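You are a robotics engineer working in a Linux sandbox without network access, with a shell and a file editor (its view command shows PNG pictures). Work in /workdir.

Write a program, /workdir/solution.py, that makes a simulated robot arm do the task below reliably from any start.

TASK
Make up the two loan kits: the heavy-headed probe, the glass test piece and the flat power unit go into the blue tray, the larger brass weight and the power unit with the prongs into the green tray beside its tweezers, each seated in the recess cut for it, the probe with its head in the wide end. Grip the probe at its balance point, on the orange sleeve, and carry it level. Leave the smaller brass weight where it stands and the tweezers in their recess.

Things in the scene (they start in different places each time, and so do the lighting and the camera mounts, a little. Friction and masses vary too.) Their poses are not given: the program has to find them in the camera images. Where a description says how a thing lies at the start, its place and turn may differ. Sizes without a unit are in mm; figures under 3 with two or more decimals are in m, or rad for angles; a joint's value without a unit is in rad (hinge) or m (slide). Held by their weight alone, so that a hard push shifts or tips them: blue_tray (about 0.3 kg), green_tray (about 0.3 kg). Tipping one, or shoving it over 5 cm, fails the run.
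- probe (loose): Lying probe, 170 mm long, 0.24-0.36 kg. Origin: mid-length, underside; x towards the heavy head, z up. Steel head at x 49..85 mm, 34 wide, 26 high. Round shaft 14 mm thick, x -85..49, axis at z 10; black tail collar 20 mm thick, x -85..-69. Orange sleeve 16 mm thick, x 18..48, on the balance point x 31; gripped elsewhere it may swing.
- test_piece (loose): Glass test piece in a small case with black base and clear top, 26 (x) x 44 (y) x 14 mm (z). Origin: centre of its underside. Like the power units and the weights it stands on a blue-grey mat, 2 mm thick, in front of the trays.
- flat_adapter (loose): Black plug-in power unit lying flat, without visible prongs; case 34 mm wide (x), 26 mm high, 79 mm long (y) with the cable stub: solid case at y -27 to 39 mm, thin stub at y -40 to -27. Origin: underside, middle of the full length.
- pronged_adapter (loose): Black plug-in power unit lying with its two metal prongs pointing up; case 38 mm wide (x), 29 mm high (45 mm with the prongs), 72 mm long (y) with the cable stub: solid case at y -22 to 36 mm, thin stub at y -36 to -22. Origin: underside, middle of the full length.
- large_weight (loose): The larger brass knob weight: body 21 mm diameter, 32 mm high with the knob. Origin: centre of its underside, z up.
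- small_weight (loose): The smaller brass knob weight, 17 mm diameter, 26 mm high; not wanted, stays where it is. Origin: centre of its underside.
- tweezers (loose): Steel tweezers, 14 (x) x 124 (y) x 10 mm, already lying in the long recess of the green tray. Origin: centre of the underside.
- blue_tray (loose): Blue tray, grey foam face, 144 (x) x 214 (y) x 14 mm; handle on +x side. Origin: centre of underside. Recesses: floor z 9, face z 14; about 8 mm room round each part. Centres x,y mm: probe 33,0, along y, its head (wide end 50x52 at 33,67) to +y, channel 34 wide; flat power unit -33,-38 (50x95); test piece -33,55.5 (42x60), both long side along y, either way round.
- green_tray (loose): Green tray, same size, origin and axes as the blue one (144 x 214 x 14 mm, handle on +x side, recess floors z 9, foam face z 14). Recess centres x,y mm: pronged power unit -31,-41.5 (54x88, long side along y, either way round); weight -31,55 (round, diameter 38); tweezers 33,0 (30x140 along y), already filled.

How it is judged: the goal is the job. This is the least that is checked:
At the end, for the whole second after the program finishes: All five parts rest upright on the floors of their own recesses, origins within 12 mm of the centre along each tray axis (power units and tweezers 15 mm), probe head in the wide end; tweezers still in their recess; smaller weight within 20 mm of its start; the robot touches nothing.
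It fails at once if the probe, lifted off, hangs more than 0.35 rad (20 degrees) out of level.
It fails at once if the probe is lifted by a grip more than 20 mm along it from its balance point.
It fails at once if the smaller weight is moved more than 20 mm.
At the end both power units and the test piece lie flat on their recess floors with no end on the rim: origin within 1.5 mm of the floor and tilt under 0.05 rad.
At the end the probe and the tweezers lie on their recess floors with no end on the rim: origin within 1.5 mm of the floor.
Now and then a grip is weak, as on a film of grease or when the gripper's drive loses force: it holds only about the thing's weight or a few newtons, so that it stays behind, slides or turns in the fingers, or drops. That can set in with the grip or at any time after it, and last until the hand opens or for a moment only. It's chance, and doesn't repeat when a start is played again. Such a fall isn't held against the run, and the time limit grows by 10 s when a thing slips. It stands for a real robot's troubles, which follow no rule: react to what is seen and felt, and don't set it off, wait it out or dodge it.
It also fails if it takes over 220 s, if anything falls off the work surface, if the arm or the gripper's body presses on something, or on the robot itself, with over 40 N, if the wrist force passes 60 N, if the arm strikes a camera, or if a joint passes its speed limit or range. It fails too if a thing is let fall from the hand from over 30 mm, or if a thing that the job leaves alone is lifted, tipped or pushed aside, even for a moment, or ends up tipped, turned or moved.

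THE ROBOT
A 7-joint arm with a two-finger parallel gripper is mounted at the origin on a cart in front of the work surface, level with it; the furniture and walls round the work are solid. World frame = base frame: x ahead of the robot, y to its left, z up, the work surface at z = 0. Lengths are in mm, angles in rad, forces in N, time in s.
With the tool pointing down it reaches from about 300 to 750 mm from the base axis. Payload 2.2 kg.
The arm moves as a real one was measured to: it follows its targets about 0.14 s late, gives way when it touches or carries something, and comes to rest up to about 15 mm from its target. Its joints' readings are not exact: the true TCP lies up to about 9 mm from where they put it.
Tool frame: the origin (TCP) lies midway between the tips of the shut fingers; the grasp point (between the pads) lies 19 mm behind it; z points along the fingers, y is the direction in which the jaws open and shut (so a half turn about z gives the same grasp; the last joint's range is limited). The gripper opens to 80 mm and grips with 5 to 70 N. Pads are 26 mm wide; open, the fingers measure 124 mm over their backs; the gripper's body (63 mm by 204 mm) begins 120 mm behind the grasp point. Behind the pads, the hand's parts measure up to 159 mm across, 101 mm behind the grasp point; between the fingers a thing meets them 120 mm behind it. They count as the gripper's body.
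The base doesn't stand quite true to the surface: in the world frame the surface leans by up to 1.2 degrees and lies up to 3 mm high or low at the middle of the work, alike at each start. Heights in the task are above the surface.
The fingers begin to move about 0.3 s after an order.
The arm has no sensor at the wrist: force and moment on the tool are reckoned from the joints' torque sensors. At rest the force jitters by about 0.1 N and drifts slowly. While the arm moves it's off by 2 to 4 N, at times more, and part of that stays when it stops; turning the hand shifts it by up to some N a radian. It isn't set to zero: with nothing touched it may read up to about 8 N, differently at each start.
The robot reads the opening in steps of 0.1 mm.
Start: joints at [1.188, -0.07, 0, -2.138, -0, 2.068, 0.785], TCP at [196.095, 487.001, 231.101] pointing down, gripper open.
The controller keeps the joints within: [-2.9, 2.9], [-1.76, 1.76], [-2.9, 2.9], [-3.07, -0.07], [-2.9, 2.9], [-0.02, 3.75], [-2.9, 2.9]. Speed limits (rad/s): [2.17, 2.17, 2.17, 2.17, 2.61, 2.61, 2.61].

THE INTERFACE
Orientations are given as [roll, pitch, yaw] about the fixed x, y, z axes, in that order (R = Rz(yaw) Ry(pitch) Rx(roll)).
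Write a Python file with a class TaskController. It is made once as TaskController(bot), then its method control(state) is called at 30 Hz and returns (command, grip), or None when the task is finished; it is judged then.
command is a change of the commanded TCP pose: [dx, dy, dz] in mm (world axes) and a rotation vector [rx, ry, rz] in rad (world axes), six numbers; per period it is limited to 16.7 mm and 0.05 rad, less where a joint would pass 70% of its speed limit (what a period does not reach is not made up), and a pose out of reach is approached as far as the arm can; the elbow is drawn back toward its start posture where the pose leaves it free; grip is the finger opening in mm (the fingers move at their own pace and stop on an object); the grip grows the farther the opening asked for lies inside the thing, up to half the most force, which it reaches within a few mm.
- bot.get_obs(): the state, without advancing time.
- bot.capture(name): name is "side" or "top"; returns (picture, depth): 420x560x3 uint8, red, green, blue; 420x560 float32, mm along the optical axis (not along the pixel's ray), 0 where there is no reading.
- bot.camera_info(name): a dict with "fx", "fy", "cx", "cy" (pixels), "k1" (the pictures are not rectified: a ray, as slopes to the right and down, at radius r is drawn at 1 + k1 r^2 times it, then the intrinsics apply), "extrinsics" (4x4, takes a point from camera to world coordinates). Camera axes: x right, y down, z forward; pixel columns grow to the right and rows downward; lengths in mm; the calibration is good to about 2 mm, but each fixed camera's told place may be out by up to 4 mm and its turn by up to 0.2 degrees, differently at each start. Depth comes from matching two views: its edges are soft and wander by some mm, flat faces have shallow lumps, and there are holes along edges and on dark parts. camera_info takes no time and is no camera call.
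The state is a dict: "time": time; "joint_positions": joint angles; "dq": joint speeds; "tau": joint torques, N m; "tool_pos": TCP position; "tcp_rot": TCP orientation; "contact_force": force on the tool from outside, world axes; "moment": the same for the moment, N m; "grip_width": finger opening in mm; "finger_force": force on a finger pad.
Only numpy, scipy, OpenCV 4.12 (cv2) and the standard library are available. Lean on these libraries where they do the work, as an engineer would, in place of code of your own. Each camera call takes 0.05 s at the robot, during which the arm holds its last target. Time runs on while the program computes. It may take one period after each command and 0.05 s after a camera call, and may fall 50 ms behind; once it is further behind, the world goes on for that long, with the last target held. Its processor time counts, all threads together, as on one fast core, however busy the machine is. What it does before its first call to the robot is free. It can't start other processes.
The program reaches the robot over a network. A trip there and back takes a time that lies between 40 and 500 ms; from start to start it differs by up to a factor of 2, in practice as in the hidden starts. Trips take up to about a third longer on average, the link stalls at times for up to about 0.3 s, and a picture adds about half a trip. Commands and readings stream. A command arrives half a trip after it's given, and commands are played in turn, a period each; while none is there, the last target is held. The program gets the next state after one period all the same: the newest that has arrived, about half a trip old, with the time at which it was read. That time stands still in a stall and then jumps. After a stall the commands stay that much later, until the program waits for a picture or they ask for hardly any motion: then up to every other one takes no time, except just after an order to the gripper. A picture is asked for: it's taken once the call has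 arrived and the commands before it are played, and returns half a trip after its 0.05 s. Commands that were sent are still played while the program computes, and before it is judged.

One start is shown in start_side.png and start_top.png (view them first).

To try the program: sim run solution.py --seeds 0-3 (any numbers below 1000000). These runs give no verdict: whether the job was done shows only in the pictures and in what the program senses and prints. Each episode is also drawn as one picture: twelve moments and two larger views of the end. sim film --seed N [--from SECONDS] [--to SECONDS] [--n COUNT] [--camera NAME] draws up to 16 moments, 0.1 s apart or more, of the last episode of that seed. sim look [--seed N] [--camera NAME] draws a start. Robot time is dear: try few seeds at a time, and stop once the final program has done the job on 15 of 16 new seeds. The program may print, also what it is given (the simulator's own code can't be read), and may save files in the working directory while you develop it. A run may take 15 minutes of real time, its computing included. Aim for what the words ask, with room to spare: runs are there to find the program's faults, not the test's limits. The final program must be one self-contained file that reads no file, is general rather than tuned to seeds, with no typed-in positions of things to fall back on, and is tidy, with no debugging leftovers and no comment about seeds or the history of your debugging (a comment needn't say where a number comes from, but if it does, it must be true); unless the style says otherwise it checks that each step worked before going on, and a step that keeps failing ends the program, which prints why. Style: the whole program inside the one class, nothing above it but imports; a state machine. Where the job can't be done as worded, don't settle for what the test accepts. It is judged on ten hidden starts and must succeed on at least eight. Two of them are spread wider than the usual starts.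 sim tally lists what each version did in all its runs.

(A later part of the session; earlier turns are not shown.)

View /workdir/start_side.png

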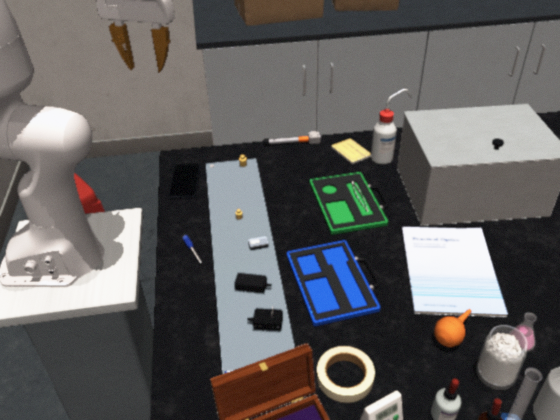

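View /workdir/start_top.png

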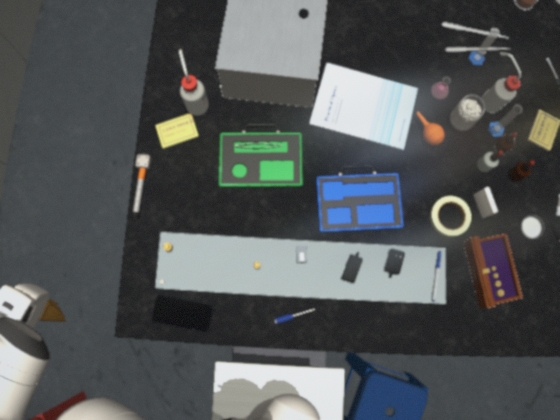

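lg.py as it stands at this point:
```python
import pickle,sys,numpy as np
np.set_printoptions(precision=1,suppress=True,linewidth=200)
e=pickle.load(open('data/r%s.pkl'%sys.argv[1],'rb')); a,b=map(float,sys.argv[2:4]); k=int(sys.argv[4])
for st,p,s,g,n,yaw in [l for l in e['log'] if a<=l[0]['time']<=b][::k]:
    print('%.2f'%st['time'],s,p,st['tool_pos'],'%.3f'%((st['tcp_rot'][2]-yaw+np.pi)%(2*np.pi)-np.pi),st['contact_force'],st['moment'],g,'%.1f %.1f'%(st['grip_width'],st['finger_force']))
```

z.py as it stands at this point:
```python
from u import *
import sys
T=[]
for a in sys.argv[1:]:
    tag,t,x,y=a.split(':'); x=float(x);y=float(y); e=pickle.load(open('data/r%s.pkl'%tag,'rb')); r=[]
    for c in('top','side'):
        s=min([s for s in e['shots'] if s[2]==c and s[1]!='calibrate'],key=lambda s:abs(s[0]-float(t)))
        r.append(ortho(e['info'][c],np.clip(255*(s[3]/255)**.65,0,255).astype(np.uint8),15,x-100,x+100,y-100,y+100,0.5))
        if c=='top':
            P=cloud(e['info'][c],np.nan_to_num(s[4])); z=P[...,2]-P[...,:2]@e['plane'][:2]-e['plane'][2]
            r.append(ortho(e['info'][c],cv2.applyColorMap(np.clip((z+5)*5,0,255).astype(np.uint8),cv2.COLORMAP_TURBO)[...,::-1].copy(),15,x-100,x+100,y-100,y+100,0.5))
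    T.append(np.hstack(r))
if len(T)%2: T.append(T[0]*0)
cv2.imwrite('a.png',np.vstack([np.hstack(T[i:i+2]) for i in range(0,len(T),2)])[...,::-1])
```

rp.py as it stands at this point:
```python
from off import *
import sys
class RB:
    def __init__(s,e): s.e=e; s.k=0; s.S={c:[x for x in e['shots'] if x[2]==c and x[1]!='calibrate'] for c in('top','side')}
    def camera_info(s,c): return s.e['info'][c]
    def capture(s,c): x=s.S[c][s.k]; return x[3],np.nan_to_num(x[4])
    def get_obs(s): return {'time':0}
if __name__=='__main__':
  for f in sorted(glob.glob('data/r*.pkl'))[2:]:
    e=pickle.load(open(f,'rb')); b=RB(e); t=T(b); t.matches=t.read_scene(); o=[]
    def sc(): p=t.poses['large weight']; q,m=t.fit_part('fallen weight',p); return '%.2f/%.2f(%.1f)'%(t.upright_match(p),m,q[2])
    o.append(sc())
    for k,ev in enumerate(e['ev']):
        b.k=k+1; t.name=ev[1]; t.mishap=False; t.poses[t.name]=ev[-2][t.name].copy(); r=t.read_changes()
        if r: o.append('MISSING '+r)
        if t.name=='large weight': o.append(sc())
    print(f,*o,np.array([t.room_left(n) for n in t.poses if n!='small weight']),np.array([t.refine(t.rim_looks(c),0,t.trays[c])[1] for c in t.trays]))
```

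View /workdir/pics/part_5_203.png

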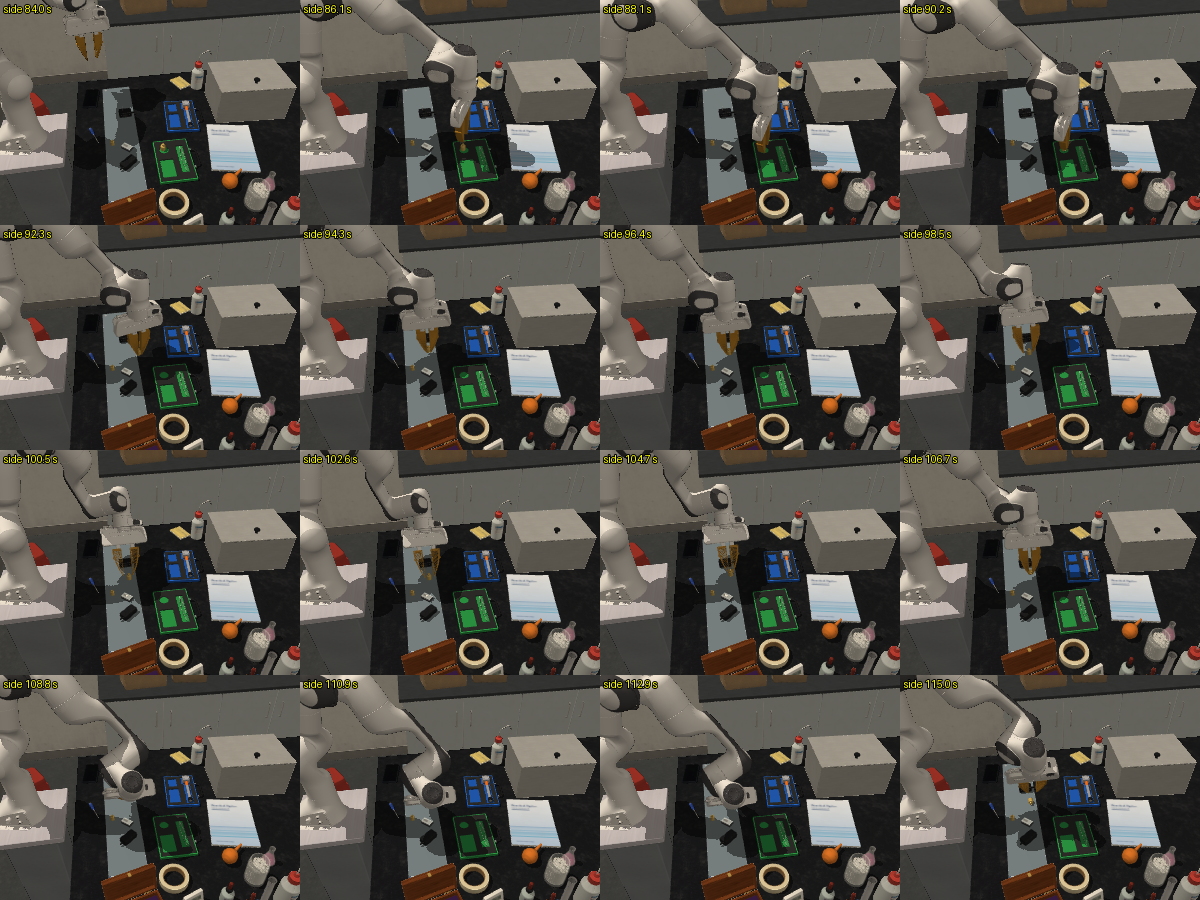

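```bash
cd /workdir && python3 lg.py 23429745 124 158 20 | cut -c1-150; python3 z.py 23429745:0:411:301 23429745:132:435:0 23429745:188:435:0 23429745:217:435:0; cat off.py u.py; python3 -c "
import pickle;e=pickle.load(open('data/r23429745.pkl','rb'));print(e['info']['top']['extrinsics'],e['info']['side']['extrinsics'],e['warp'])"
```

View /workdir/a.png

```text
124.02 approach [445.1  -9.3  24.6] [441.4  -8.5  40.5] -0.001 [-0.2  1.7  2.2] [-0.3  0.2 -0.2] 45 45.0 0.0
124.68 approach [444.8  -9.1  11.4] [441.7  -8.8  19. ] -0.000 [-0.2  2.4  0.6] [-0.4  0.  -0.2] 45 45.0 0.0
125.35 approach [444.7  -9.1  11. ] [441.7  -8.7  13. ] -0.001 [-0.1  0.9  0.2] [-0.2 -0.  -0.1] 45 45.0 0.0
126.02 grip [444.3  -9.2   9.1] [442.1  -8.5  11.8] -0.001 [ 0.4  1.5 -0.9] [-0.3 -0.1 -0.2] 8 45.0 0.0
126.67 grip [444.3  -9.2   9.1] [442.   -8.2  11.3] -0.002 [-0.3  1.8 -0.5] [-0.3 -0.1 -0.2] 8 30.9 0.0
127.35 release [444.3  -9.2   9.6] [442.1  -8.1  11.3] -0.002 [0.1 2.3 0.1] [-0.4 -0.  -0.2] 33 19.8 1.6
128.02 release [444.3  -9.2  10.3] [442.1  -6.9  11.3] 0.000 [-0.8 -0.2 -1.2] [-0.  -0.3  0. ] 33 32.4 0.0
128.68 inspect [444.3  -9.2  26.2] [442.1  -6.4  11.3] 0.001 [-0.6  0.1 -0.3] [-0.1 -0.2 -0. ] 33 33.0 0.0
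129.35 inspect [433.6  12.2  96.3] [449.2  -4.3  69.5] 0.002 [-0.1  1.1  0.2] [-0.2 -0.3 -0.1] 33 33.0 0.0
130.02 inspect [333.4 213.  153.2] [412.2  79.8 105.6] 0.013 [1.4 0.4 0.8] [-0.3  0.1 -0.1] 33 33.0 0.0
130.68 inspect [220.2 439.6 217.5] [279.9 319.6 181.3] 0.016 [1.7 1.4 1.7] [-0.1  0.5 -0.1] 33 33.0 0.0
133.59 approach [202.6 474.9 227.5] [196.2 484.1 227.8] 0.008 [0.6 0.4 0.2] [-0.1  0.1 -0. ] 45 33.0 0.0
134.26 approach [293.8 290.9 175.1] [238.1 426.4 204.3] -0.006 [-0.2  3.4  0.7] [-0.3 -0.  -0.2] 45 44.9 0.0
134.93 approach [410.5  55.5 108.1] [355.7 181.2 140.5] -0.013 [0.7 0.4 1.4] [-0.1  0.1 -0.1] 45 45.0 0.0
135.59 approach [442.   -8.1  83. ] [428.2   3.5  94.6] -0.009 [-0.4  0.1  0.7] [-0.3 -0.1 -0.1] 45 45.0 0.0
136.26 approach [445.4  -8.5  59.6] [438.   -7.1  75.4] -0.004 [0.8 1.1 2.3] [-0.1  0.3 -0.1] 45 45.0 0.0
136.93 approach [445.9  -8.6  36.3] [441.   -7.9  51.8] -0.002 [-0.7  0.4  1.5] [-0.1  0.  -0. ] 45 45.0 0.0
137.59 approach [445.7  -8.6  15.8] [442.4  -8.1  28.9] -0.001 [0.8 1.  0.3] [-0.2  0.1 -0.1] 45 45.0 0.0
138.26 approach [445.6  -8.6  11. ] [442.2  -8.2  15. ] -0.000 [0.3 1.3 0.7] [-0.2  0.1 -0.1] 45 45.0 0.0
138.93 approach [445.5  -8.7   9.2] [442.4  -7.9  13.1] -0.001 [0.1 1.5 0.5] [-0.2  0.1 -0.1] 45 45.0 0.0
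139.59 grip [445.3  -8.7   9. ] [442.5  -7.7  11.2] -0.002 [0.7 0.1 0.1] [-0.   0.1 -0. ] 8 45.0 0.0
140.26 grip [445.3  -8.7   9. ] [442.6  -7.4  11.2] -0.002 [ 0.3 -0.9 -0.4] [0.1 0.  0.1] 8 15.5 35.0
141.05 lift [445.3  -8.7  38.7] [442.6  -7.3  11.2] -0.003 [-0.8 -1.  -0. ] [ 0.  -0.1  0.1] 8 15.5 35.0
141.72 lift [445.3  -8.7  46.4] [447.7  -4.7  39.3] 0.001 [-0.1  0.   0.1] [-0.1 -0.   0. ] 8 15.5 35.0
142.38 seat [433.5 -11.9  43.3] [446.8  -5.5  39. ] -0.010 [0.5 0.9 1. ] [-0.1  0.  -0.1] 8 15.5 35.0
143.04 seat [431.2 -15.2  33.3] [436.2  -7.7  34.4] -0.012 [ 1.4  1.9 -0.2] [-0.3  0.2 -0.2] 8 15.5 35.0
143.72 seat [432.7 -15.6  23.3] [432.1 -11.4  27.7] -0.006 [ 1.1  2.8 -0. ] [-0.5  0.3 -0.3] 8 15.5 35.0
144.38 seat [435.6 -16.   13.3] [430.1 -11.6  20.8] -0.002 [-0.5  2.7  0.5] [-0.4  0.  -0.3] 8 15.5 35.0
145.05 seat [438.1 -16.1   4.3] [430.7 -11.7  11.2] -0.001 [0.1 2.1 4.4] [-0.3  0.5 -0.2] 8 15.5 35.0
145.72 stand_up [438.1 -16.1   4.6] [433.1 -11.7  11.1] -0.001 [-1.2  1.   5.9] [-0.1  0.4 -0.1] 39 15.5 35.0
146.38 stand_up [438.1 -16.1  10.1] [434.1 -13.4  11.4] -0.004 [0.3 1.9 2. ] [-0.3  0.2 -0.2] 39 27.1 0.0
147.05 stand_up [438.1 -16.1  10.3] [434.4 -13.4  11.6] -0.004 [-0.2  1.4  2.7] [-0.2  0.2 -0.1] 39 39.0 0.0
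147.72 stand_up [436.7 -15.5  18.1] [433.9 -14.3  12.1] -0.006 [0.2 1.7 0.1] [-0.4  0.  -0.2] 39 39.0 0.0
148.38 stand_up [434.3 -14.5  30.9] [428.4 -14.8  25.5] -0.005 [ 0.2  1.6 -0.1] [-1.  -0.  -0.1] 39 39.0 0.0
149.04 stand_up [433.2 -14.   37.1] [426.  -14.   34.8] -0.007 [ 1.   3.7 -0.7] [-1.7  0.  -0.3] 39 39.0 0.0
149.72 stand_up [434.2 -14.   28.6] [426.2 -14.   32.2] -0.009 [-0.9  3.6 -0.8] [-1.6 -0.2 -0.4] 39 39.0 0.0
150.38 stand_up [439.9 -14.5  28.1] [432.  -14.8  28. ] 0.005 [ 0.2  3.  -0.8] [-1.6 -0.1 -0.3] 39 39.0 0.0
151.05 stand_up [440.  -16.2  18.9] [432.7 -11.3  24.6] 0.007 [-1.3  4.  -0.4] [-1.8 -0.2 -0.5] 39 39.0 0.0
151.72 stand_up [439.6 -14.7  18.6] [434.2 -14.1  19.6] -0.004 [-1.5  4.4 -0.2] [-1.9 -0.2 -0.6] 39 39.0 0.0
152.38 stand_up [437.8 -17.2  17.4] [435.3 -14.6  19.4] -0.005 [0.2 3.1 0.3] [-1.8  0.  -0.3] 8 39.0 0.0
153.05 stand_up [437.8 -17.2  17.4] [436.  -14.5  19.6] -0.005 [0.2 4.6 0.8] [-2.   0.1 -0.4] 8 17.5 3.0
153.72 release [437.8 -17.2  18.6] [436.7 -14.3  19.5] -0.004 [0.5 4.4 1.5] [-1.8  0.2 -0.4] 33 9.9 34.9
154.38 release [437.8 -17.2  18.6] [437.4 -13.5  18.9] 0.008 [-0.2  2.7  0.4] [-1.7  0.  -0.3] 33 33.0 0.0
155.05 inspect [437.8 -17.2  87.6] [437.7 -14.   19.8] 0.011 [-0.2  2.  -1.3] [-1.7 -0.  -0.2] 33 33.0 0.0
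155.72 inspect [437.8 -17.2  90.3] [446.2 -17.3  88.5] 0.018 [-0.6  2.7  0.3] [-1.6 -0.  -0.3] 33 33.0 0.0
156.38 inspect [437.8 -17.2  90.3] [446.6 -17.3  84.4] 0.009 [0.6 2.1 0.5] [-1.3  0.1 -0.2] 33 33.0 0.0
157.05 inspect [437.8 -17.2  90.3] [443.  -15.6  85. ] 0.009 [ 0.6  1.6 -0.6] [-0.5 -0.  -0.1] 33 33.0 0.0
157.72 inspect [403.6  54.4 110.3] [440.4  -9.3  85.1] 0.009 [ 0.1  1.2 -0. ] [-0.5 -0.1 -0.2] 33 33.0 0.0
from u import *
import time,sys
from solution import TaskController as T
np.set_printoptions(precision=2,suppress=True,linewidth=200)
class Bot:
    def __init__(s,d): s.d=d; s.n=0
    def camera_info(s,c): return s.d[c+'_info']
    def capture(s,c): s.n+=1; return s.d[c][s.n%2]
    def get_obs(s): return s.d['st']
def draw(t,img,cam,name,r=60,k=2.4):
    p=t.poses[name]; part=t.PARTS[name]; pts=t.square(r,1/k)[::-1,::-1]+p[:2]
    h=t.support(p[:2])+part['looks'][0][3]
    im=np.stack([t.sample(cam,img[...,c].astype(np.float32),pts,h) for c in range(3)],-1).astype(np.uint8)
    im[np.abs(t.gap(part['outline'],p,pts))<.25]=(255,0,0); return cv2.resize(im,(200,200),interpolation=cv2.INTER_AREA)
if __name__=='__main__':
  rows=[]
  for d in load():
    t=T(Bot(d)); t0=time.process_time(); m=t.read_scene(); dt=time.process_time()-t0
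    rim=[t.refine(t.rim_looks(c),0,t.trays[c])[0]-t.trays[c] for c in t.trays]
    sd=[t.refine([('side',)+t.tray_looks(c)[0][1:]],0,t.trays[c])[0]-t.trays[c] for c in t.trays]
    print('%.1f'%dt,np.array(list(m.values())),np.array(t.dbg),np.r_[rim[0][:2],rim[1][:2]],np.r_[sd[0][:2],sd[1][:2]],((t.side_warp[:,:2]-np.eye(2))*100).ravel())
    rows.append(np.hstack([draw(t,d['top'][0][0],'top',n,100 if n=='probe' else 50 if 'power' in n else 35) for n in t.PARTS]))
  n=len(rows)//2
  cv2.imwrite('a.png',np.hstack([np.vstack(rows[:n]),np.vstack(rows[n:2*n])])[...,::-1])
import numpy as np, cv2, pickle, glob
def proj(info,P):
    E=info['extrinsics']; Q=(P-E[:3,3])@E[:3,:3]
    x=Q[...,0]/Q[...,2]; y=Q[...,1]/Q[...,2]; f=1+info['k1']*(x*x+y*y)
    return np.stack([info['fx']*x*f+info['cx'],info['fy']*y*f+info['cy']],-1)
def rays(info):
    v,u=np.mgrid[:420,:560]; xd=(u-info['cx'])/info['fx']; yd=(v-info['cy'])/info['fy']
    x,y=xd.copy(),yd.copy()
    for _ in range(12):
        f=1+info['k1']*(x*x+y*y); x=xd/f; y=yd/f
    return np.stack([x,y,np.ones_like(x)],-1)@info['extrinsics'][:3,:3].T
def cloud(info,d): return rays(info)*d[...,None]+info['extrinsics'][:3,3]
def ortho(info,img,z,x0=200,x1=800,y0=-500,y1=600,r=1):
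    X,Y=np.meshgrid(np.arange(x1,x0,-r),np.arange(y1,y0,-r),indexing='ij')
    uv=proj(info,np.stack([X,Y,np.full_like(X,z,dtype=float)],-1)).astype(np.float32)
    return cv2.remap(img,uv[...,0],uv[...,1],cv2.INTER_CUBIC)
def load(): return [pickle.load(open(f,'rb')) for f in sorted(glob.glob('data/c*.pkl'))]
[[-5.78054718e-02 -9.78824968e-01  1.96367537e-01  2.61869952e+02]
 [-9.98208289e-01  5.36251326e-02 -2.65435035e-02  6.07143119e+01]
 [ 1.54512087e-02 -1.97550063e-01 -9.80171022e-01  1.34155470e+03]
 [ 0.00000000e+00  0.00000000e+00  0.00000000e+00  1.00000000e+00]] [[ 9.87454151e-01 -1.13648468e-01  1.09628125e-01  3.88728290e+02]
 [-1.57185438e-01 -6.41201632e-01  7.51101328e-01 -9.70028158e+02]
 [-1.50677831e-02 -7.58910069e-01 -6.51021097e-01  9.22648660e+02]
 [ 0.00000000e+00  0.00000000e+00  0.00000000e+00  1.00000000e+00]] [[ 1.00007439e+00  4.54602437e-03  3.66669630e+00]
 [ 2.21483340e-03  9.96256828e-01 -8.81254510e+00]]
```

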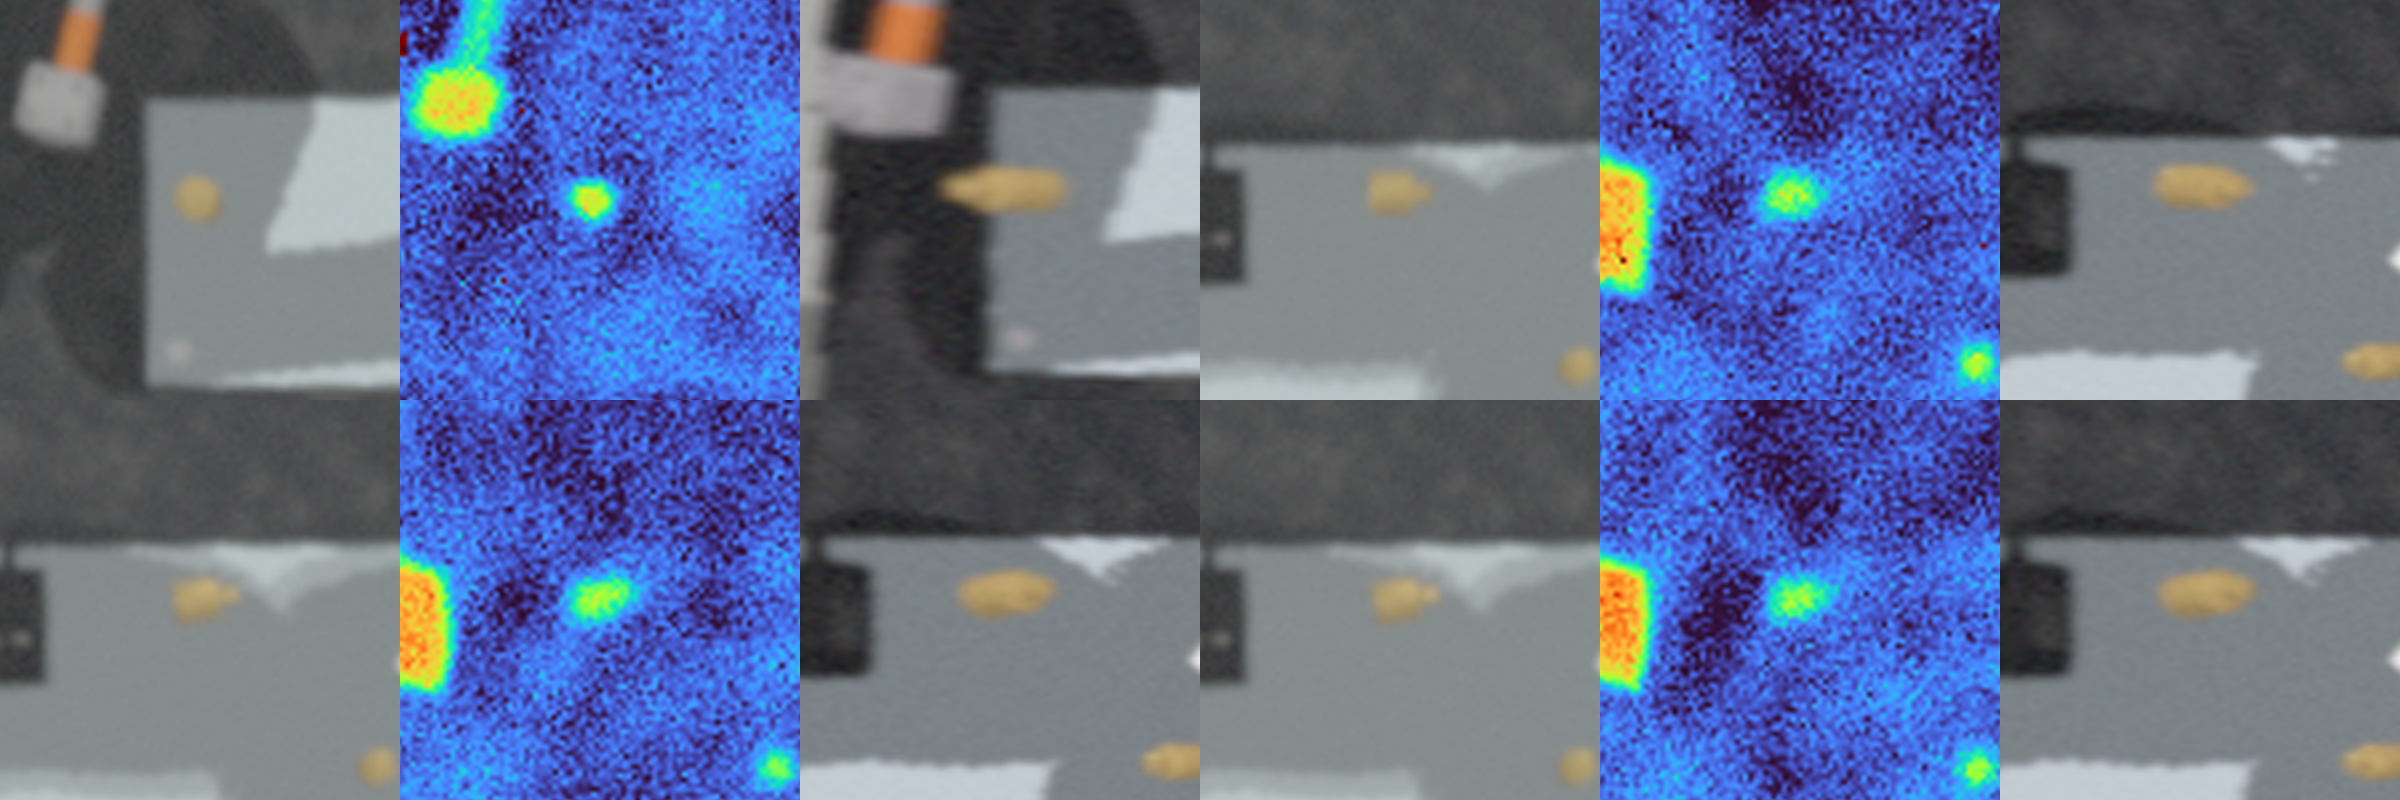

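```bash
cd /workdir && cat > wd.py <<'E'
from rp import *
from multiprocessing import Pool
cv2.setNumThreads(1)
def g(f):
    e=pickle.load(open(f,'rb'))
    if not any('weight' in ev[1] for ev in e['ev']): return []
    b=RB(e); t=T(b); t.matches=t.read_scene(); o=[]
    st=dict(plane=t.plane,side_warp=t.side_warp,mat_depth=t.mat_depth,trays=dict(t.trays))
    o.append(dict(f=f,k=0,lab='large weight',p=t.poses['large weight'],st=st))
    for k,ev in enumerate(e['ev']):
        if 'weight' in ev[1]:
            o.append(dict(f=f,k=k+1,lab=ev[1],p=ev[-2][ev[1]],exp=ev[2],hand=ev[3]['hand'],st=dict(st,trays=ev[-3])))
    for x in o:
        x['info']=e['info']; x['shots']={c:b.S[c][x['k']][3:5] for c in b.S}
    return o
if __name__=='__main__':
    D=sum(Pool(4).map(g,sorted(glob.glob('data/r*.pkl'))[2:]),[])
    pickle.dump(D,open('data/wd.pkl','wb'))
    for x in D:
        if x['k']: print(x['f'][6:14],x['k'],x['lab'],x['hand'],x['p'][:2]-x['exp'][:2])
E
python3 wd.py; python3 - <<'E'
from u import *
e=pickle.load(open('data/r23429745.pkl','rb'))
S=[s for s in e['shots'] if s[1]=='calibrate']; o=[]
for s,t,h in zip(S,e['touches'],(2,2,9,9)):
    xy=e['warp']@np.r_[t[:2],1]; z=e['plane']@np.r_[xy,1]+h
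    im=ortho(e['info']['side'],s[3],z,xy[0]-40,xy[0]+40,xy[1]-40,xy[1]+40,0.2); cv2.drawMarker(im,(200,200),(255,0,0)); o.append(im)
cv2.imwrite('a.png',np.hstack(o)[...,::-1])
E
```

View /workdir/a.png

```text
multiprocessing.pool.RemoteTraceback: 
"""
Traceback (most recent call last):
  File "/workdir/wd.py", line 12, in g
    o.append(dict(f=f,k=k+1,lab=ev[1],p=ev[-2][ev[1]],exp=ev[2],hand=ev[3]['hand'],st=dict(st,trays=ev[-3])))
                                                                     ~~~~~^^^^^^^^
KeyError: 'hand'
"""

The above exception was the direct cause of the following exception:

Traceback (most recent call last):
  File "/workdir/wd.py", line 17, in <module>
    D=sum(Pool(4).map(g,sorted(glob.glob('data/r*.pkl'))[2:]),[])
          ~~~~~~~~~~~^^^^^^^^^^^^^^^^^^^^^^^^^^^^^^^^^^^^^^^^
KeyError: 'hand'
```

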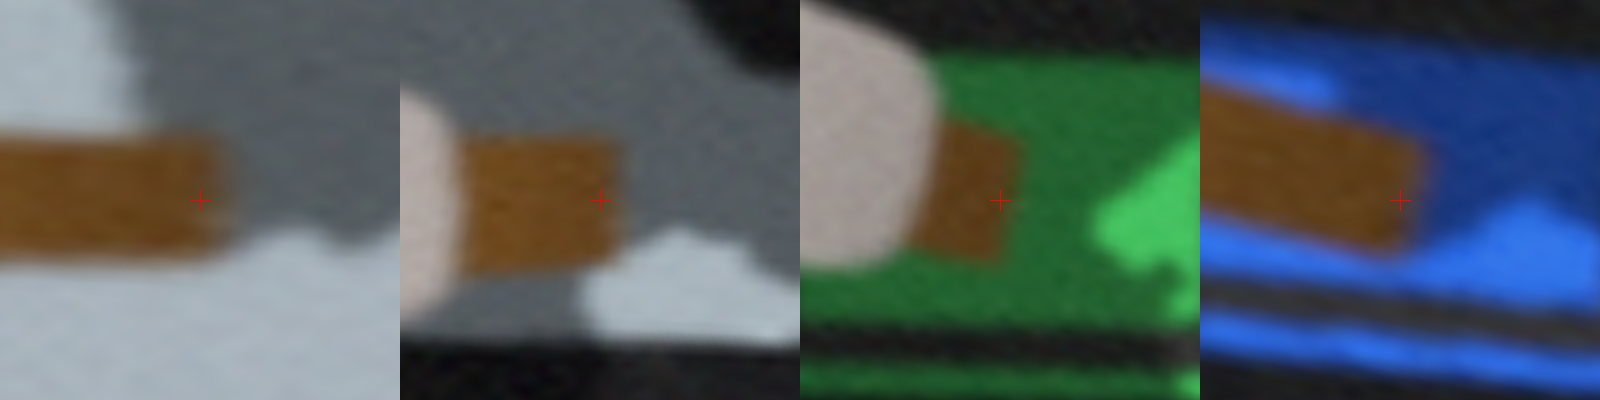

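```bash
cd /workdir && sed -i "s/hand=ev\[3\]\['hand'\]/hand=ev[3].get('hand')/" wd.py && python3 wd.py
```

```text
Traceback (most recent call last):
  File "/workdir/wd.py", line 20, in <module>
    if x['k']: print(x['f'][6:14],x['k'],x['lab'],x['hand'],x['p'][:2]-x['exp'][:2])
                                                                       ~~~~~~~~^^^^
KeyError: slice(None, 2, None)
```

```bash
cd /workdir && cat > wd2.py <<'E'
from off import *
D=pickle.load(open('data/wd.pkl','rb')); T_=[]
for i,x in enumerate(D):
    if x['k']:
        if not isinstance(x['exp'],dict): print(i,x['f'][6:14],x['k'],x['lab'],x['hand'],x['p'][:2]-x['exp'][:2])
        p=x['p']; im=ortho(x['info']['top'],x['shots']['top'][0],15,p[0]-30,p[0]+30,p[1]-30,p[1]+30,0.5).copy()
        cv2.putText(im,'%d%s'%(i,x['lab'][0]),(2,14),0,.5,(255,0,0)); T_.append(im)
while len(T_)%12: T_.append(T_[0]*0)
cv2.imwrite('a.png',np.vstack([np.hstack(T_[i:i+12]) for i in range(0,len(T_),12)])[...,::-1])
E
python3 wd2.py
```

View /workdir/a.png

```text
10 19325434 3 large weight [366.48 289.04   1.31] [-22.89  11.74]
11 19325434 4 large weight [344.66 301.38   1.31] [ 2.   -3.08]
12 19325434 5 large weight [350.58 297.24   1.31] [ 1.45 -2.83]
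13 19325434 6 large weight [356.2  293.29   1.31] [-2.53 -5.69]
15 19326802 2 large weight [ 428.37 -142.3     0.  ] [0.62 0.42]
16 19326802 3 large weight [ 429.   -140.81    0.  ] [ 0.94 -1.01]
18 19327287 2 large weight [ 426.58 -162.44    1.31] [-0.58 -0.12]
20 19327332 2 large weight [ 406.01 -240.46    1.57] [-0.07 -1.94]
22 19511310 2 large weight [ 417.35 -172.91    1.57] [-0.51  0.12]
24 19517946 2 large weight [ 351.01 -319.54    0.  ] [-0.87 -1.58]
26 20095223 2 fallen weight [ 413.22 -189.76    1.57] [ 0.55 -0.7 ]
27 20095223 3 large weight [523.84 -90.55   0.22] [3.24 3.85]
28 20095223 4 large weight [424.23 -68.88   1.57] [-0.88  0.26]
30 20095238 3 large weight [406.34 258.51  -0.26] [-27.87   8.32]
31 20095238 4 large weight [569.08  99.76   0.  ] [-0.   -2.08]
33 20883904 4 large weight [ 432.4  -245.47    1.31] [ 0.83 -0.98]
35 20884176 3 large weight [ 431.99 -145.22    1.31] [-1.12 -0.43]
37 20885187 3 large weight [384.66 186.96   1.57] [-0.65  1.06]
39 20885533 3 large weight [ 419.51 -129.7     0.  ] [-0.44 -3.1 ]
41 21727527 2 fallen weight [ 360.46 -289.12    1.83] [ -67.27 -115.85]
42 21727527 5 large weight [450.47 -90.07   0.24] [2.69 3.61]
43 21727527 6 large weight [434.53   4.9    1.57] [-1.9   0.05]
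45 21727537 2 fallen weight [354.93 285.44   0.  ] [-35.37  58.69]
46 21727537 3 fallen weight [487.93 177.68   0.66] [3.17 1.63]
47 21727537 4 fallen weight [490.88 179.59   0.67] [3.08 1.51]
48 21727537 5 fallen weight [493.75 181.37   0.66] [2.87 1.55]
49 21727537 6 fallen weight [496.36 183.23   0.65] [2.94 1.57]
50 21727537 7 fallen weight [498.64 185.69   0.65] [2.83 1.52]
52 21727541 2 fallen weight [431.81  68.52   1.31] [-20.44  20.66]
53 21727541 3 large weight [513.98 -51.72   2.39] [ 0.36 -7.85]
54 21727541 4 large weight [431.5   25.48   1.57] [-0.58  1.29]
56 23429682 2 large weight [ 395.3  -225.05    1.57] [-4.2   0.55]
58 23429703 2 large weight [ 365.52 -229.11    1.57] [-3.97  0.27]
60 23429745 2 large weight [411.15 301.11   1.57] [-5.    7.76]
61 23429745 3 fallen weight [ 554.49 -154.53    1.57] [ 1.78 -3.55]
62 23429745 4 fallen weight [ 557.1  -158.07    2.67] [ 4.93 -0.07]
63 23429745 5 fallen weight [437.84   4.     1.57] [-0.23  0.56]
64 23429745 6 fallen weight [438.44   4.55   1.56] [1.45 3.  ]
65 23429745 7 fallen weight [434.28   0.45   1.68] [0.6  4.12]
66 23429745 8 fallen weight [434.87   1.96   1.74] [0.48 3.43]
68 23802625 2 large weight [391.12 230.79   0.  ] [-3.11 -2.13]
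```

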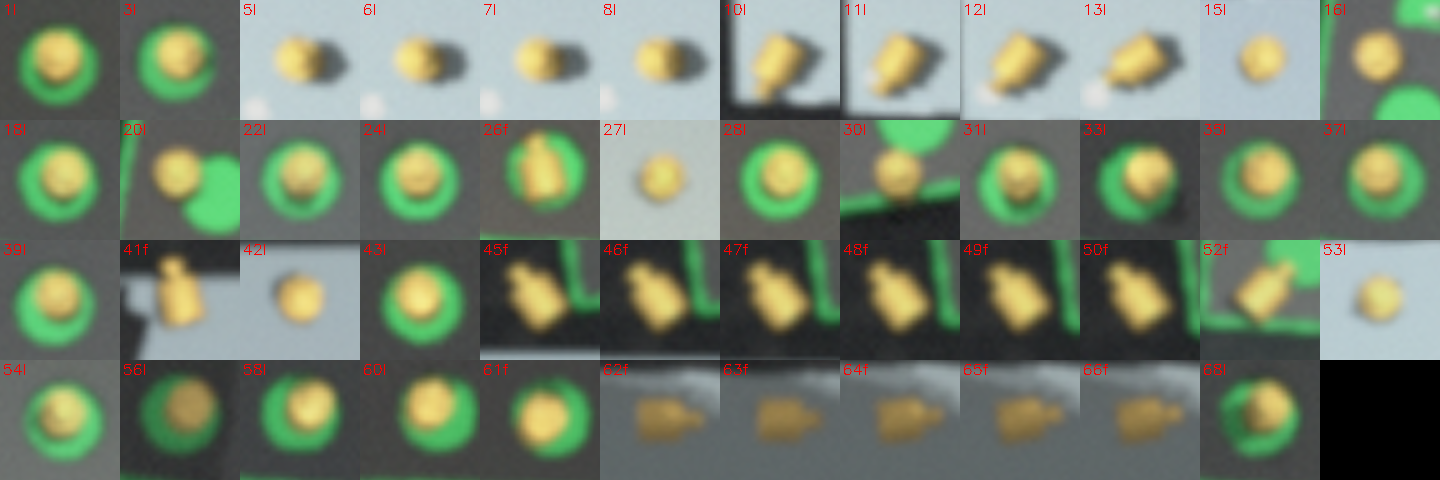

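```bash
cd /workdir && cat > wd3.py <<'E'
from off import *
from multiprocessing import Pool
cv2.setNumThreads(1)
D=pickle.load(open('data/wd.pkl','rb'))
F=set([10,11,12,13,26,41,45,46,47,48,49,50,52,62,63,64,65,66])
class B:
    def __init__(s,i): s.i=i
    def camera_info(s,c): return s.i[c]
def sil(t,cam,xy,h=12):
    eye=t.cameras[cam]['extrinsics'][:3,3]; sl=(xy-eye[:2])/eye[2]
    return (cam,'brass',[(*((z-h)*sl),10.5) for z in (0,6,12,18,23)]+[(*((z-h)*sl),5) for z in (27,32)],h,1.0)
def g(i):
    x=D[i]; t=T(B(x['info'])); t.__dict__.update(x['st']); raw={}
    for c in('top','side'):
        pic,d=x['shots'][c]; t.make_cues(c,pic,d)
        h,xy=t.heights(c,d); p=pic.astype(np.float32); on=(t.read_map(t.mat_depth,xy)>4)&(abs(h)<10); lv=p[on].mean(1)
        m=np.median(p[on][lv>.85*np.percentile(lv,90)],0); raw[c]=np.moveaxis(p*185/m.mean(),-1,0).astype(np.float32)
    out=[]; p=np.r_[x['p'][:2],0]; base=t.support(p[:2])
    for v in range(4):
        for c in raw:
            r,gr,b=raw[c]; q=np.minimum(r,gr)-b+10-2*(r-gr-55).clip(0); ex=220/np.maximum(r,130)
            t.cues[c]['brass']=[q/100,q*ex/100,q*ex/65,q/70][v].clip(0,1).astype(np.float32)
        a,ma=t.refine([('top','brass',[(0,0,10.5)],18,1.)],base,p)
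        s,ms=t.refine([sil(t,'top',p[:2])],base,p)
        j,mj=t.refine([sil(t,'side',p[:2])],base,s*(1,1,0))
        f,mf=t.fit_part('fallen weight',a)
        out.append(np.r_[a[:2],s[:2],j[:2],ma,ms,mj,mf,t.upright_match(a)])
    hh=t.sample('top',t.cues['top']['height'],t.square(8,1)+s[:2],base+25)
    return np.array(out),np.percentile(hh,80)-base
if __name__=='__main__':
    R=Pool(4).map(g,range(len(D))); pickle.dump(R,open('data/wr.pkl','wb'))
    A=np.array([r[0] for r in R]); H=np.array([r[1] for r in R]); f=np.array([i in F for i in range(len(D))]); k=np.array([x['k']>0 for x in D])
    for v in range(4):
        a=A[:,v]; print('variant',v)
        for n,r in(('old',a[:,9]/a[:,10]),('sil',a[:,9]/a[:,7]),('side/top',a[:,8]/a[:,9])): print('  ',n,'up %.2f..%.2f fallen %.2f..%.2f'%(r[~f].min(),r[~f].max(),r[f].min(),r[f].max()))
        for n,s in(('mat',~f&~k),('tray',~f&k)):
            print('  ',n,'disc-side',(a[s,0:2]-a[s,4:6]).mean(0),(a[s,0:2]-a[s,4:6]).std(0),'sil-side',(a[s,2:4]-a[s,4:6]).mean(0),(a[s,2:4]-a[s,4:6]).std(0))
    print(np.sort(H[f]),np.sort(H[~f]))
    for i in (55,56,57,58,59,60,61,67,68): print(i,A[i,0,:2],A[i,1,:2],A[i,2,2:4],A[i,2,4:6])
E
python3 wd3.py
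```

```text
variant 0
   old up 0.57..0.83 fallen 0.95..1.08
   sil up 0.61..0.84 fallen 0.96..1.12
   side/top up 0.95..1.71 fallen 0.42..1.11
   mat disc-side [ 0.06 -1.18] [0.28 1.94] sil-side [ 0.7 -1.7] [0.27 1.26]
   tray disc-side [-0.39 -2.22] [0.67 2.56] sil-side [ 0.72 -2.34] [0.29 2.19]
variant 1
   old up 0.59..0.93 fallen 1.00..1.24
   sil up 0.62..0.95 fallen 1.02..1.27
   side/top up 0.96..1.73 fallen 0.51..1.13
   mat disc-side [-0.23 -1.15] [0.35 2.87] sil-side [ 0.61 -1.85] [0.3  1.77]
   tray disc-side [-1.53 -2.47] [2.2  4.25] sil-side [ 0.76 -2.69] [0.42 3.3 ]
variant 2
   old up 0.62..0.95 fallen 0.93..1.24
   sil up 0.63..0.96 fallen 0.92..1.25
   side/top up 0.92..1.57 fallen 0.48..1.04
   mat disc-side [-0.25 -1.01] [0.39 2.75] sil-side [ 0.56 -1.75] [0.29 1.77]
   tray disc-side [-0.99 -0.36] [2.74 3.53] sil-side [ 1.24 -1.27] [0.93 2.44]
variant 3
   old up 0.58..0.88 fallen 1.01..1.19
   sil up 0.61..0.89 fallen 1.01..1.21
   side/top up 0.97..1.58 fallen 0.43..1.11
   mat disc-side [ 0.08 -1.64] [0.29 1.91] sil-side [ 0.68 -2.13] [0.25 1.28]
   tray disc-side [-1.01 -2.54] [1.53 3.15] sil-side [ 0.66 -2.89] [0.29 2.49]
[11.13 11.27 12.29 12.31 14.26 14.46 15.11 15.74 16.19 16.29 16.31 16.56 16.63 16.86 18.74 19.57 20.49 21.87] [16.1  17.91 18.21 18.34 18.41 19.03 19.14 19.46 19.75 19.94 19.96 20.01 20.14 20.26 20.35 20.38 20.44 20.57 20.59 20.59 20.6  20.86 21.11 21.19 21.21 21.21 21.37 21.39 21.45 21.6  21.74 21.9  21.97
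 22.13 22.16 22.21 23.   23.17 23.2  23.46 23.58 23.97 24.47 24.93 25.63 25.64 25.83 25.85 26.07 27.41 27.75]
55 [ 394.75 -225.35] [ 395.23 -225.15] [ 395.82 -226.45] [ 395.11 -227.09]
56 [ 575.29 -166.29] [ 573.37 -164.78] [ 577.3  -167.12] [ 575.59 -169.75]
57 [ 365.05 -229.59] [ 365.5  -229.12] [ 366.02 -230.72] [ 365.38 -230.3 ]
58 [ 571.04 -172.54] [ 568.77 -170.76] [ 572.61 -171.99] [ 571.12 -174.32]
59 [411.34 301.36] [411.23 301.16] [411.73 302.41] [411.44 305.11]
60 [ 557.63 -157.03] [ 554.51 -154.69] [ 557.33 -157.68] [ 557.49 -157.86]
61 [ 554.63 -157.43] [ 557.4  -158.16] [ 557.45 -158.95] [ 553.29 -157.62]
67 [391.62 230.53] [391.12 230.79] [392.07 231.88] [391.55 232.29]
68 [ 545.14 -145.1 ] [ 541.49 -142.73] [ 544.95 -145.26] [ 543.54 -143.93]
```

```bash
cd /workdir && python3 - <<'E'
s=open('wd3.py').read()
s=s.replace("raw[c]=np.moveaxis(p*185/m.mean(),-1,0).astype(np.float32)","raw[c]=np.moveaxis(p*185/m.mean(),-1,0).astype(np.float32); mr=m[0]*185/m.mean(); G[c]=mr/cv2.medianBlur(np.where(on,raw[c][0],mr).clip(1,255).astype(np.uint8),41)")
s=s.replace("raw={}","raw={}; G={}")
s=s.replace("[q/100,q*ex/100,q*ex/65,q/70]","[q/100,q*G[c].clip(1,1.6)/100,q*220/np.maximum(cv2.dilate(r,np.ones((11,11))),130)/100,q*(200/np.maximum(cv2.GaussianBlur(cv2.dilate(r,np.ones((11,11))),(0,0),3),130)).clip(1,2)/100]")
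s=s.replace("print(i,A[i,0,:2],A[i,1,:2],A[i,2,2:4],A[i,2,4:6])","print(i,*A[i,:,:2],A[i,:,6])")
open('wd3.py','w').write(s)
E
python3 wd3.py | grep -v '^\[\|^ [0-9]'; cat off2.py
cat > pr.py <<'E'
from rp import *
from multiprocessing import Pool
cv2.setNumThreads(1)
def g(f):
    e=pickle.load(open(f,'rb')); b=RB(e); t=T(b); t.read_scene(); p=t.poses['probe']; pic=b.S['top'][0][3].astype(np.float32)
    h,xy=t.heights('top',b.S['top'][0][4]); on=(t.read_map(t.mat_depth,xy)>4)&(abs(h)<10); lv=pic[on].mean(1); m=np.median(pic[on][lv>.85*np.percentile(lv,90)],0)
    r,gr,bl=np.moveaxis(pic*185/m.mean(),-1,0).astype(np.float32); m1=t.match_part('probe',[p])[1]
    t.cues['top']['orange']=((r-gr-10)/100).clip(0,1); q,m2=t.match_part('probe',[p]); return np.r_[q-p,m1,m2]
print(np.array(Pool(4).map(g,sorted(glob.glob('data/r*.pkl'))[-14:])))
E
python3 pr.py
```

```text
variant 0
   old up 0.57..0.83 fallen 0.95..1.08
   sil up 0.61..0.84 fallen 0.96..1.12
   side/top up 0.95..1.71 fallen 0.42..1.11
   mat disc-side [ 0.06 -1.18] [0.28 1.94] sil-side [ 0.7 -1.7] [0.27 1.26]
   tray disc-side [-0.39 -2.22] [0.67 2.56] sil-side [ 0.72 -2.34] [0.29 2.19]
variant 1
   old up 0.57..0.83 fallen 0.95..1.08
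   sil up 0.61..0.84 fallen 0.96..1.12
   side/top up 0.80..1.71 fallen 0.42..1.08
   mat disc-side [ 0.06 -1.19] [0.28 1.93] sil-side [ 0.69 -1.71] [0.28 1.26]
   tray disc-side [-0.39 -2.18] [0.66 2.53] sil-side [ 0.71 -2.29] [0.28 2.17]
variant 2
   old up 0.57..0.82 fallen 0.95..1.08
   sil up 0.61..0.83 fallen 0.96..1.12
   side/top up 0.91..1.58 fallen 0.46..1.17
   mat disc-side [ 0.11 -0.81] [0.27 1.83] sil-side [ 0.72 -1.32] [0.29 1.14]
   tray disc-side [-0.26 -1.45] [0.65 2.4 ] sil-side [ 0.85 -1.58] [0.31 2.04]
variant 3
   old up 0.57..0.83 fallen 0.95..1.08
   sil up 0.61..0.84 fallen 0.96..1.12
   side/top up 0.96..1.71 fallen 0.43..1.15
   mat disc-side [ 0.06 -1.14] [0.28 1.86] sil-side [ 0.69 -1.66] [0.27 1.17]
   tray disc-side [-0.37 -2.  ] [0.69 2.52] sil-side [ 0.74 -2.14] [0.27 2.12]
55 [ 394.75 -225.35] [ 394.74 -225.36] [ 394.91 -225.37] [ 394.75 -225.35] [0.66 0.67 0.55 0.66]
56 [ 575.29 -166.29] [ 575.29 -166.29] [ 575.14 -166.19] [ 574.88 -165.61] [0.43 0.43 0.49 0.44]
57 [ 365.05 -229.59] [ 365.05 -229.63] [ 365.29 -229.71] [ 365.05 -229.59] [0.68 0.68 0.57 0.68]
58 [ 571.04 -172.54] [ 571.03 -172.51] [ 571.14 -172.31] [ 571.04 -172.54] [0.6  0.61 0.52 0.6 ]
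59 [411.34 301.36] [411.21 301.26] [411.34 301.36] [411.29 301.4 ] [0.38 0.6  0.49 0.45]
60 [ 557.63 -157.03] [ 557.81 -157.15] [ 557.85 -157.26] [ 557.63 -157.03] [0.57 0.56 0.51 0.57]
61 [ 554.63 -157.43] [ 554.52 -157.39] [ 554.59 -157.4 ] [ 554.63 -157.43] [0.57 0.57 0.52 0.57]
67 [391.62 230.53] [391.67 230.5 ] [391.61 230.51] [391.62 230.53] [0.66 0.67 0.57 0.66]
68 [ 545.14 -145.1 ] [ 545.14 -145.12] [ 545.04 -145.07] [ 545.14 -145.1 ] [0.56 0.56 0.48 0.56]
from off import *
from multiprocessing import Pool
cv2.setNumThreads(1)
def f(a):
    i,fn=a; d=pickle.load(open(fn,'rb')); t=T(Bot(d)); t.yaw=1.2
    try: m=t.read_scene()
    except Exception as e: return f'{i} ERR {e!r}',np.zeros((150,1125,3),np.uint8)
    fl,pr=t.POWER_UNITS; x=m[fl]+m[pr]-t.fit_part(fl,t.poses[pr])[1]-t.fit_part(pr,t.poses[fl])[1]
    cl=[round(t.plan_grip(n)['clear']) for n in t.poses if n!='small weight']
    s=f"{i} {np.array(list(m.values()))} x={x:.2f} w={t.brass_size(t.poses['large weight']):.2f}/{t.brass_size(t.poses['small weight']):.2f} clr={cl} mat={(t.mat_depth>0).sum()*4//1000} st={t.find_pens().sum()*4} sw={np.abs(t.side_warp[:,:2]-np.eye(2)).max():.3f}"
    img=d['top'][0][0]; r=[cv2.resize(draw(t,img,'top',n,100 if n=='probe' else 50 if 'power' in n else 35),(150,150)) for n in t.PARTS if n in t.poses]
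    o=cv2.resize(ortho(d['top_info'],img,5,200,800,-450,450,2),(225,150),interpolation=cv2.INTER_AREA); cv2.putText(o,str(i),(2,14),0,.5,(255,255,0),1)
    return s,np.hstack([o]+r)
R=Pool(4).map(f,list(enumerate(sorted(glob.glob(sys.argv[1]+'/c*.pkl')))))
for s,_ in R: print(s)
I=[r for _,r in R]
for k,nm in ((0,'a'),(20,'b')):
    if len(I)>=k+20: cv2.imwrite(nm+'.png',np.hstack([np.vstack(I[k:k+10]),np.vstack(I[k+10:k+20])])[...,::-1])
[[ 0.    0.    0.    0.41  0.4 ]
 [-0.07 -0.06 -0.    0.43  0.43]
 [-0.05  0.01 -0.    0.46  0.48]
 [-0.08 -0.12  0.    0.46  0.5 ]
 [-0.04 -0.02 -0.    0.46  0.48]
 [ 0.    0.   -0.    0.45  0.47]
 [ 0.    0.    0.    0.43  0.43]
 [ 0.05  0.02  0.    0.46  0.49]
 [-0.05 -0.02  0.    0.44  0.45]
 [-0.04  0.11  0.    0.42  0.4 ]
 [ 0.01 -0.05 -0.    0.46  0.51]
 [-0.03 -0.13 -0.    0.44  0.49]
 [ 0.13  0.    0.    0.43  0.38]
 [-0.05  0.06 -0.    0.46  0.49]]
```

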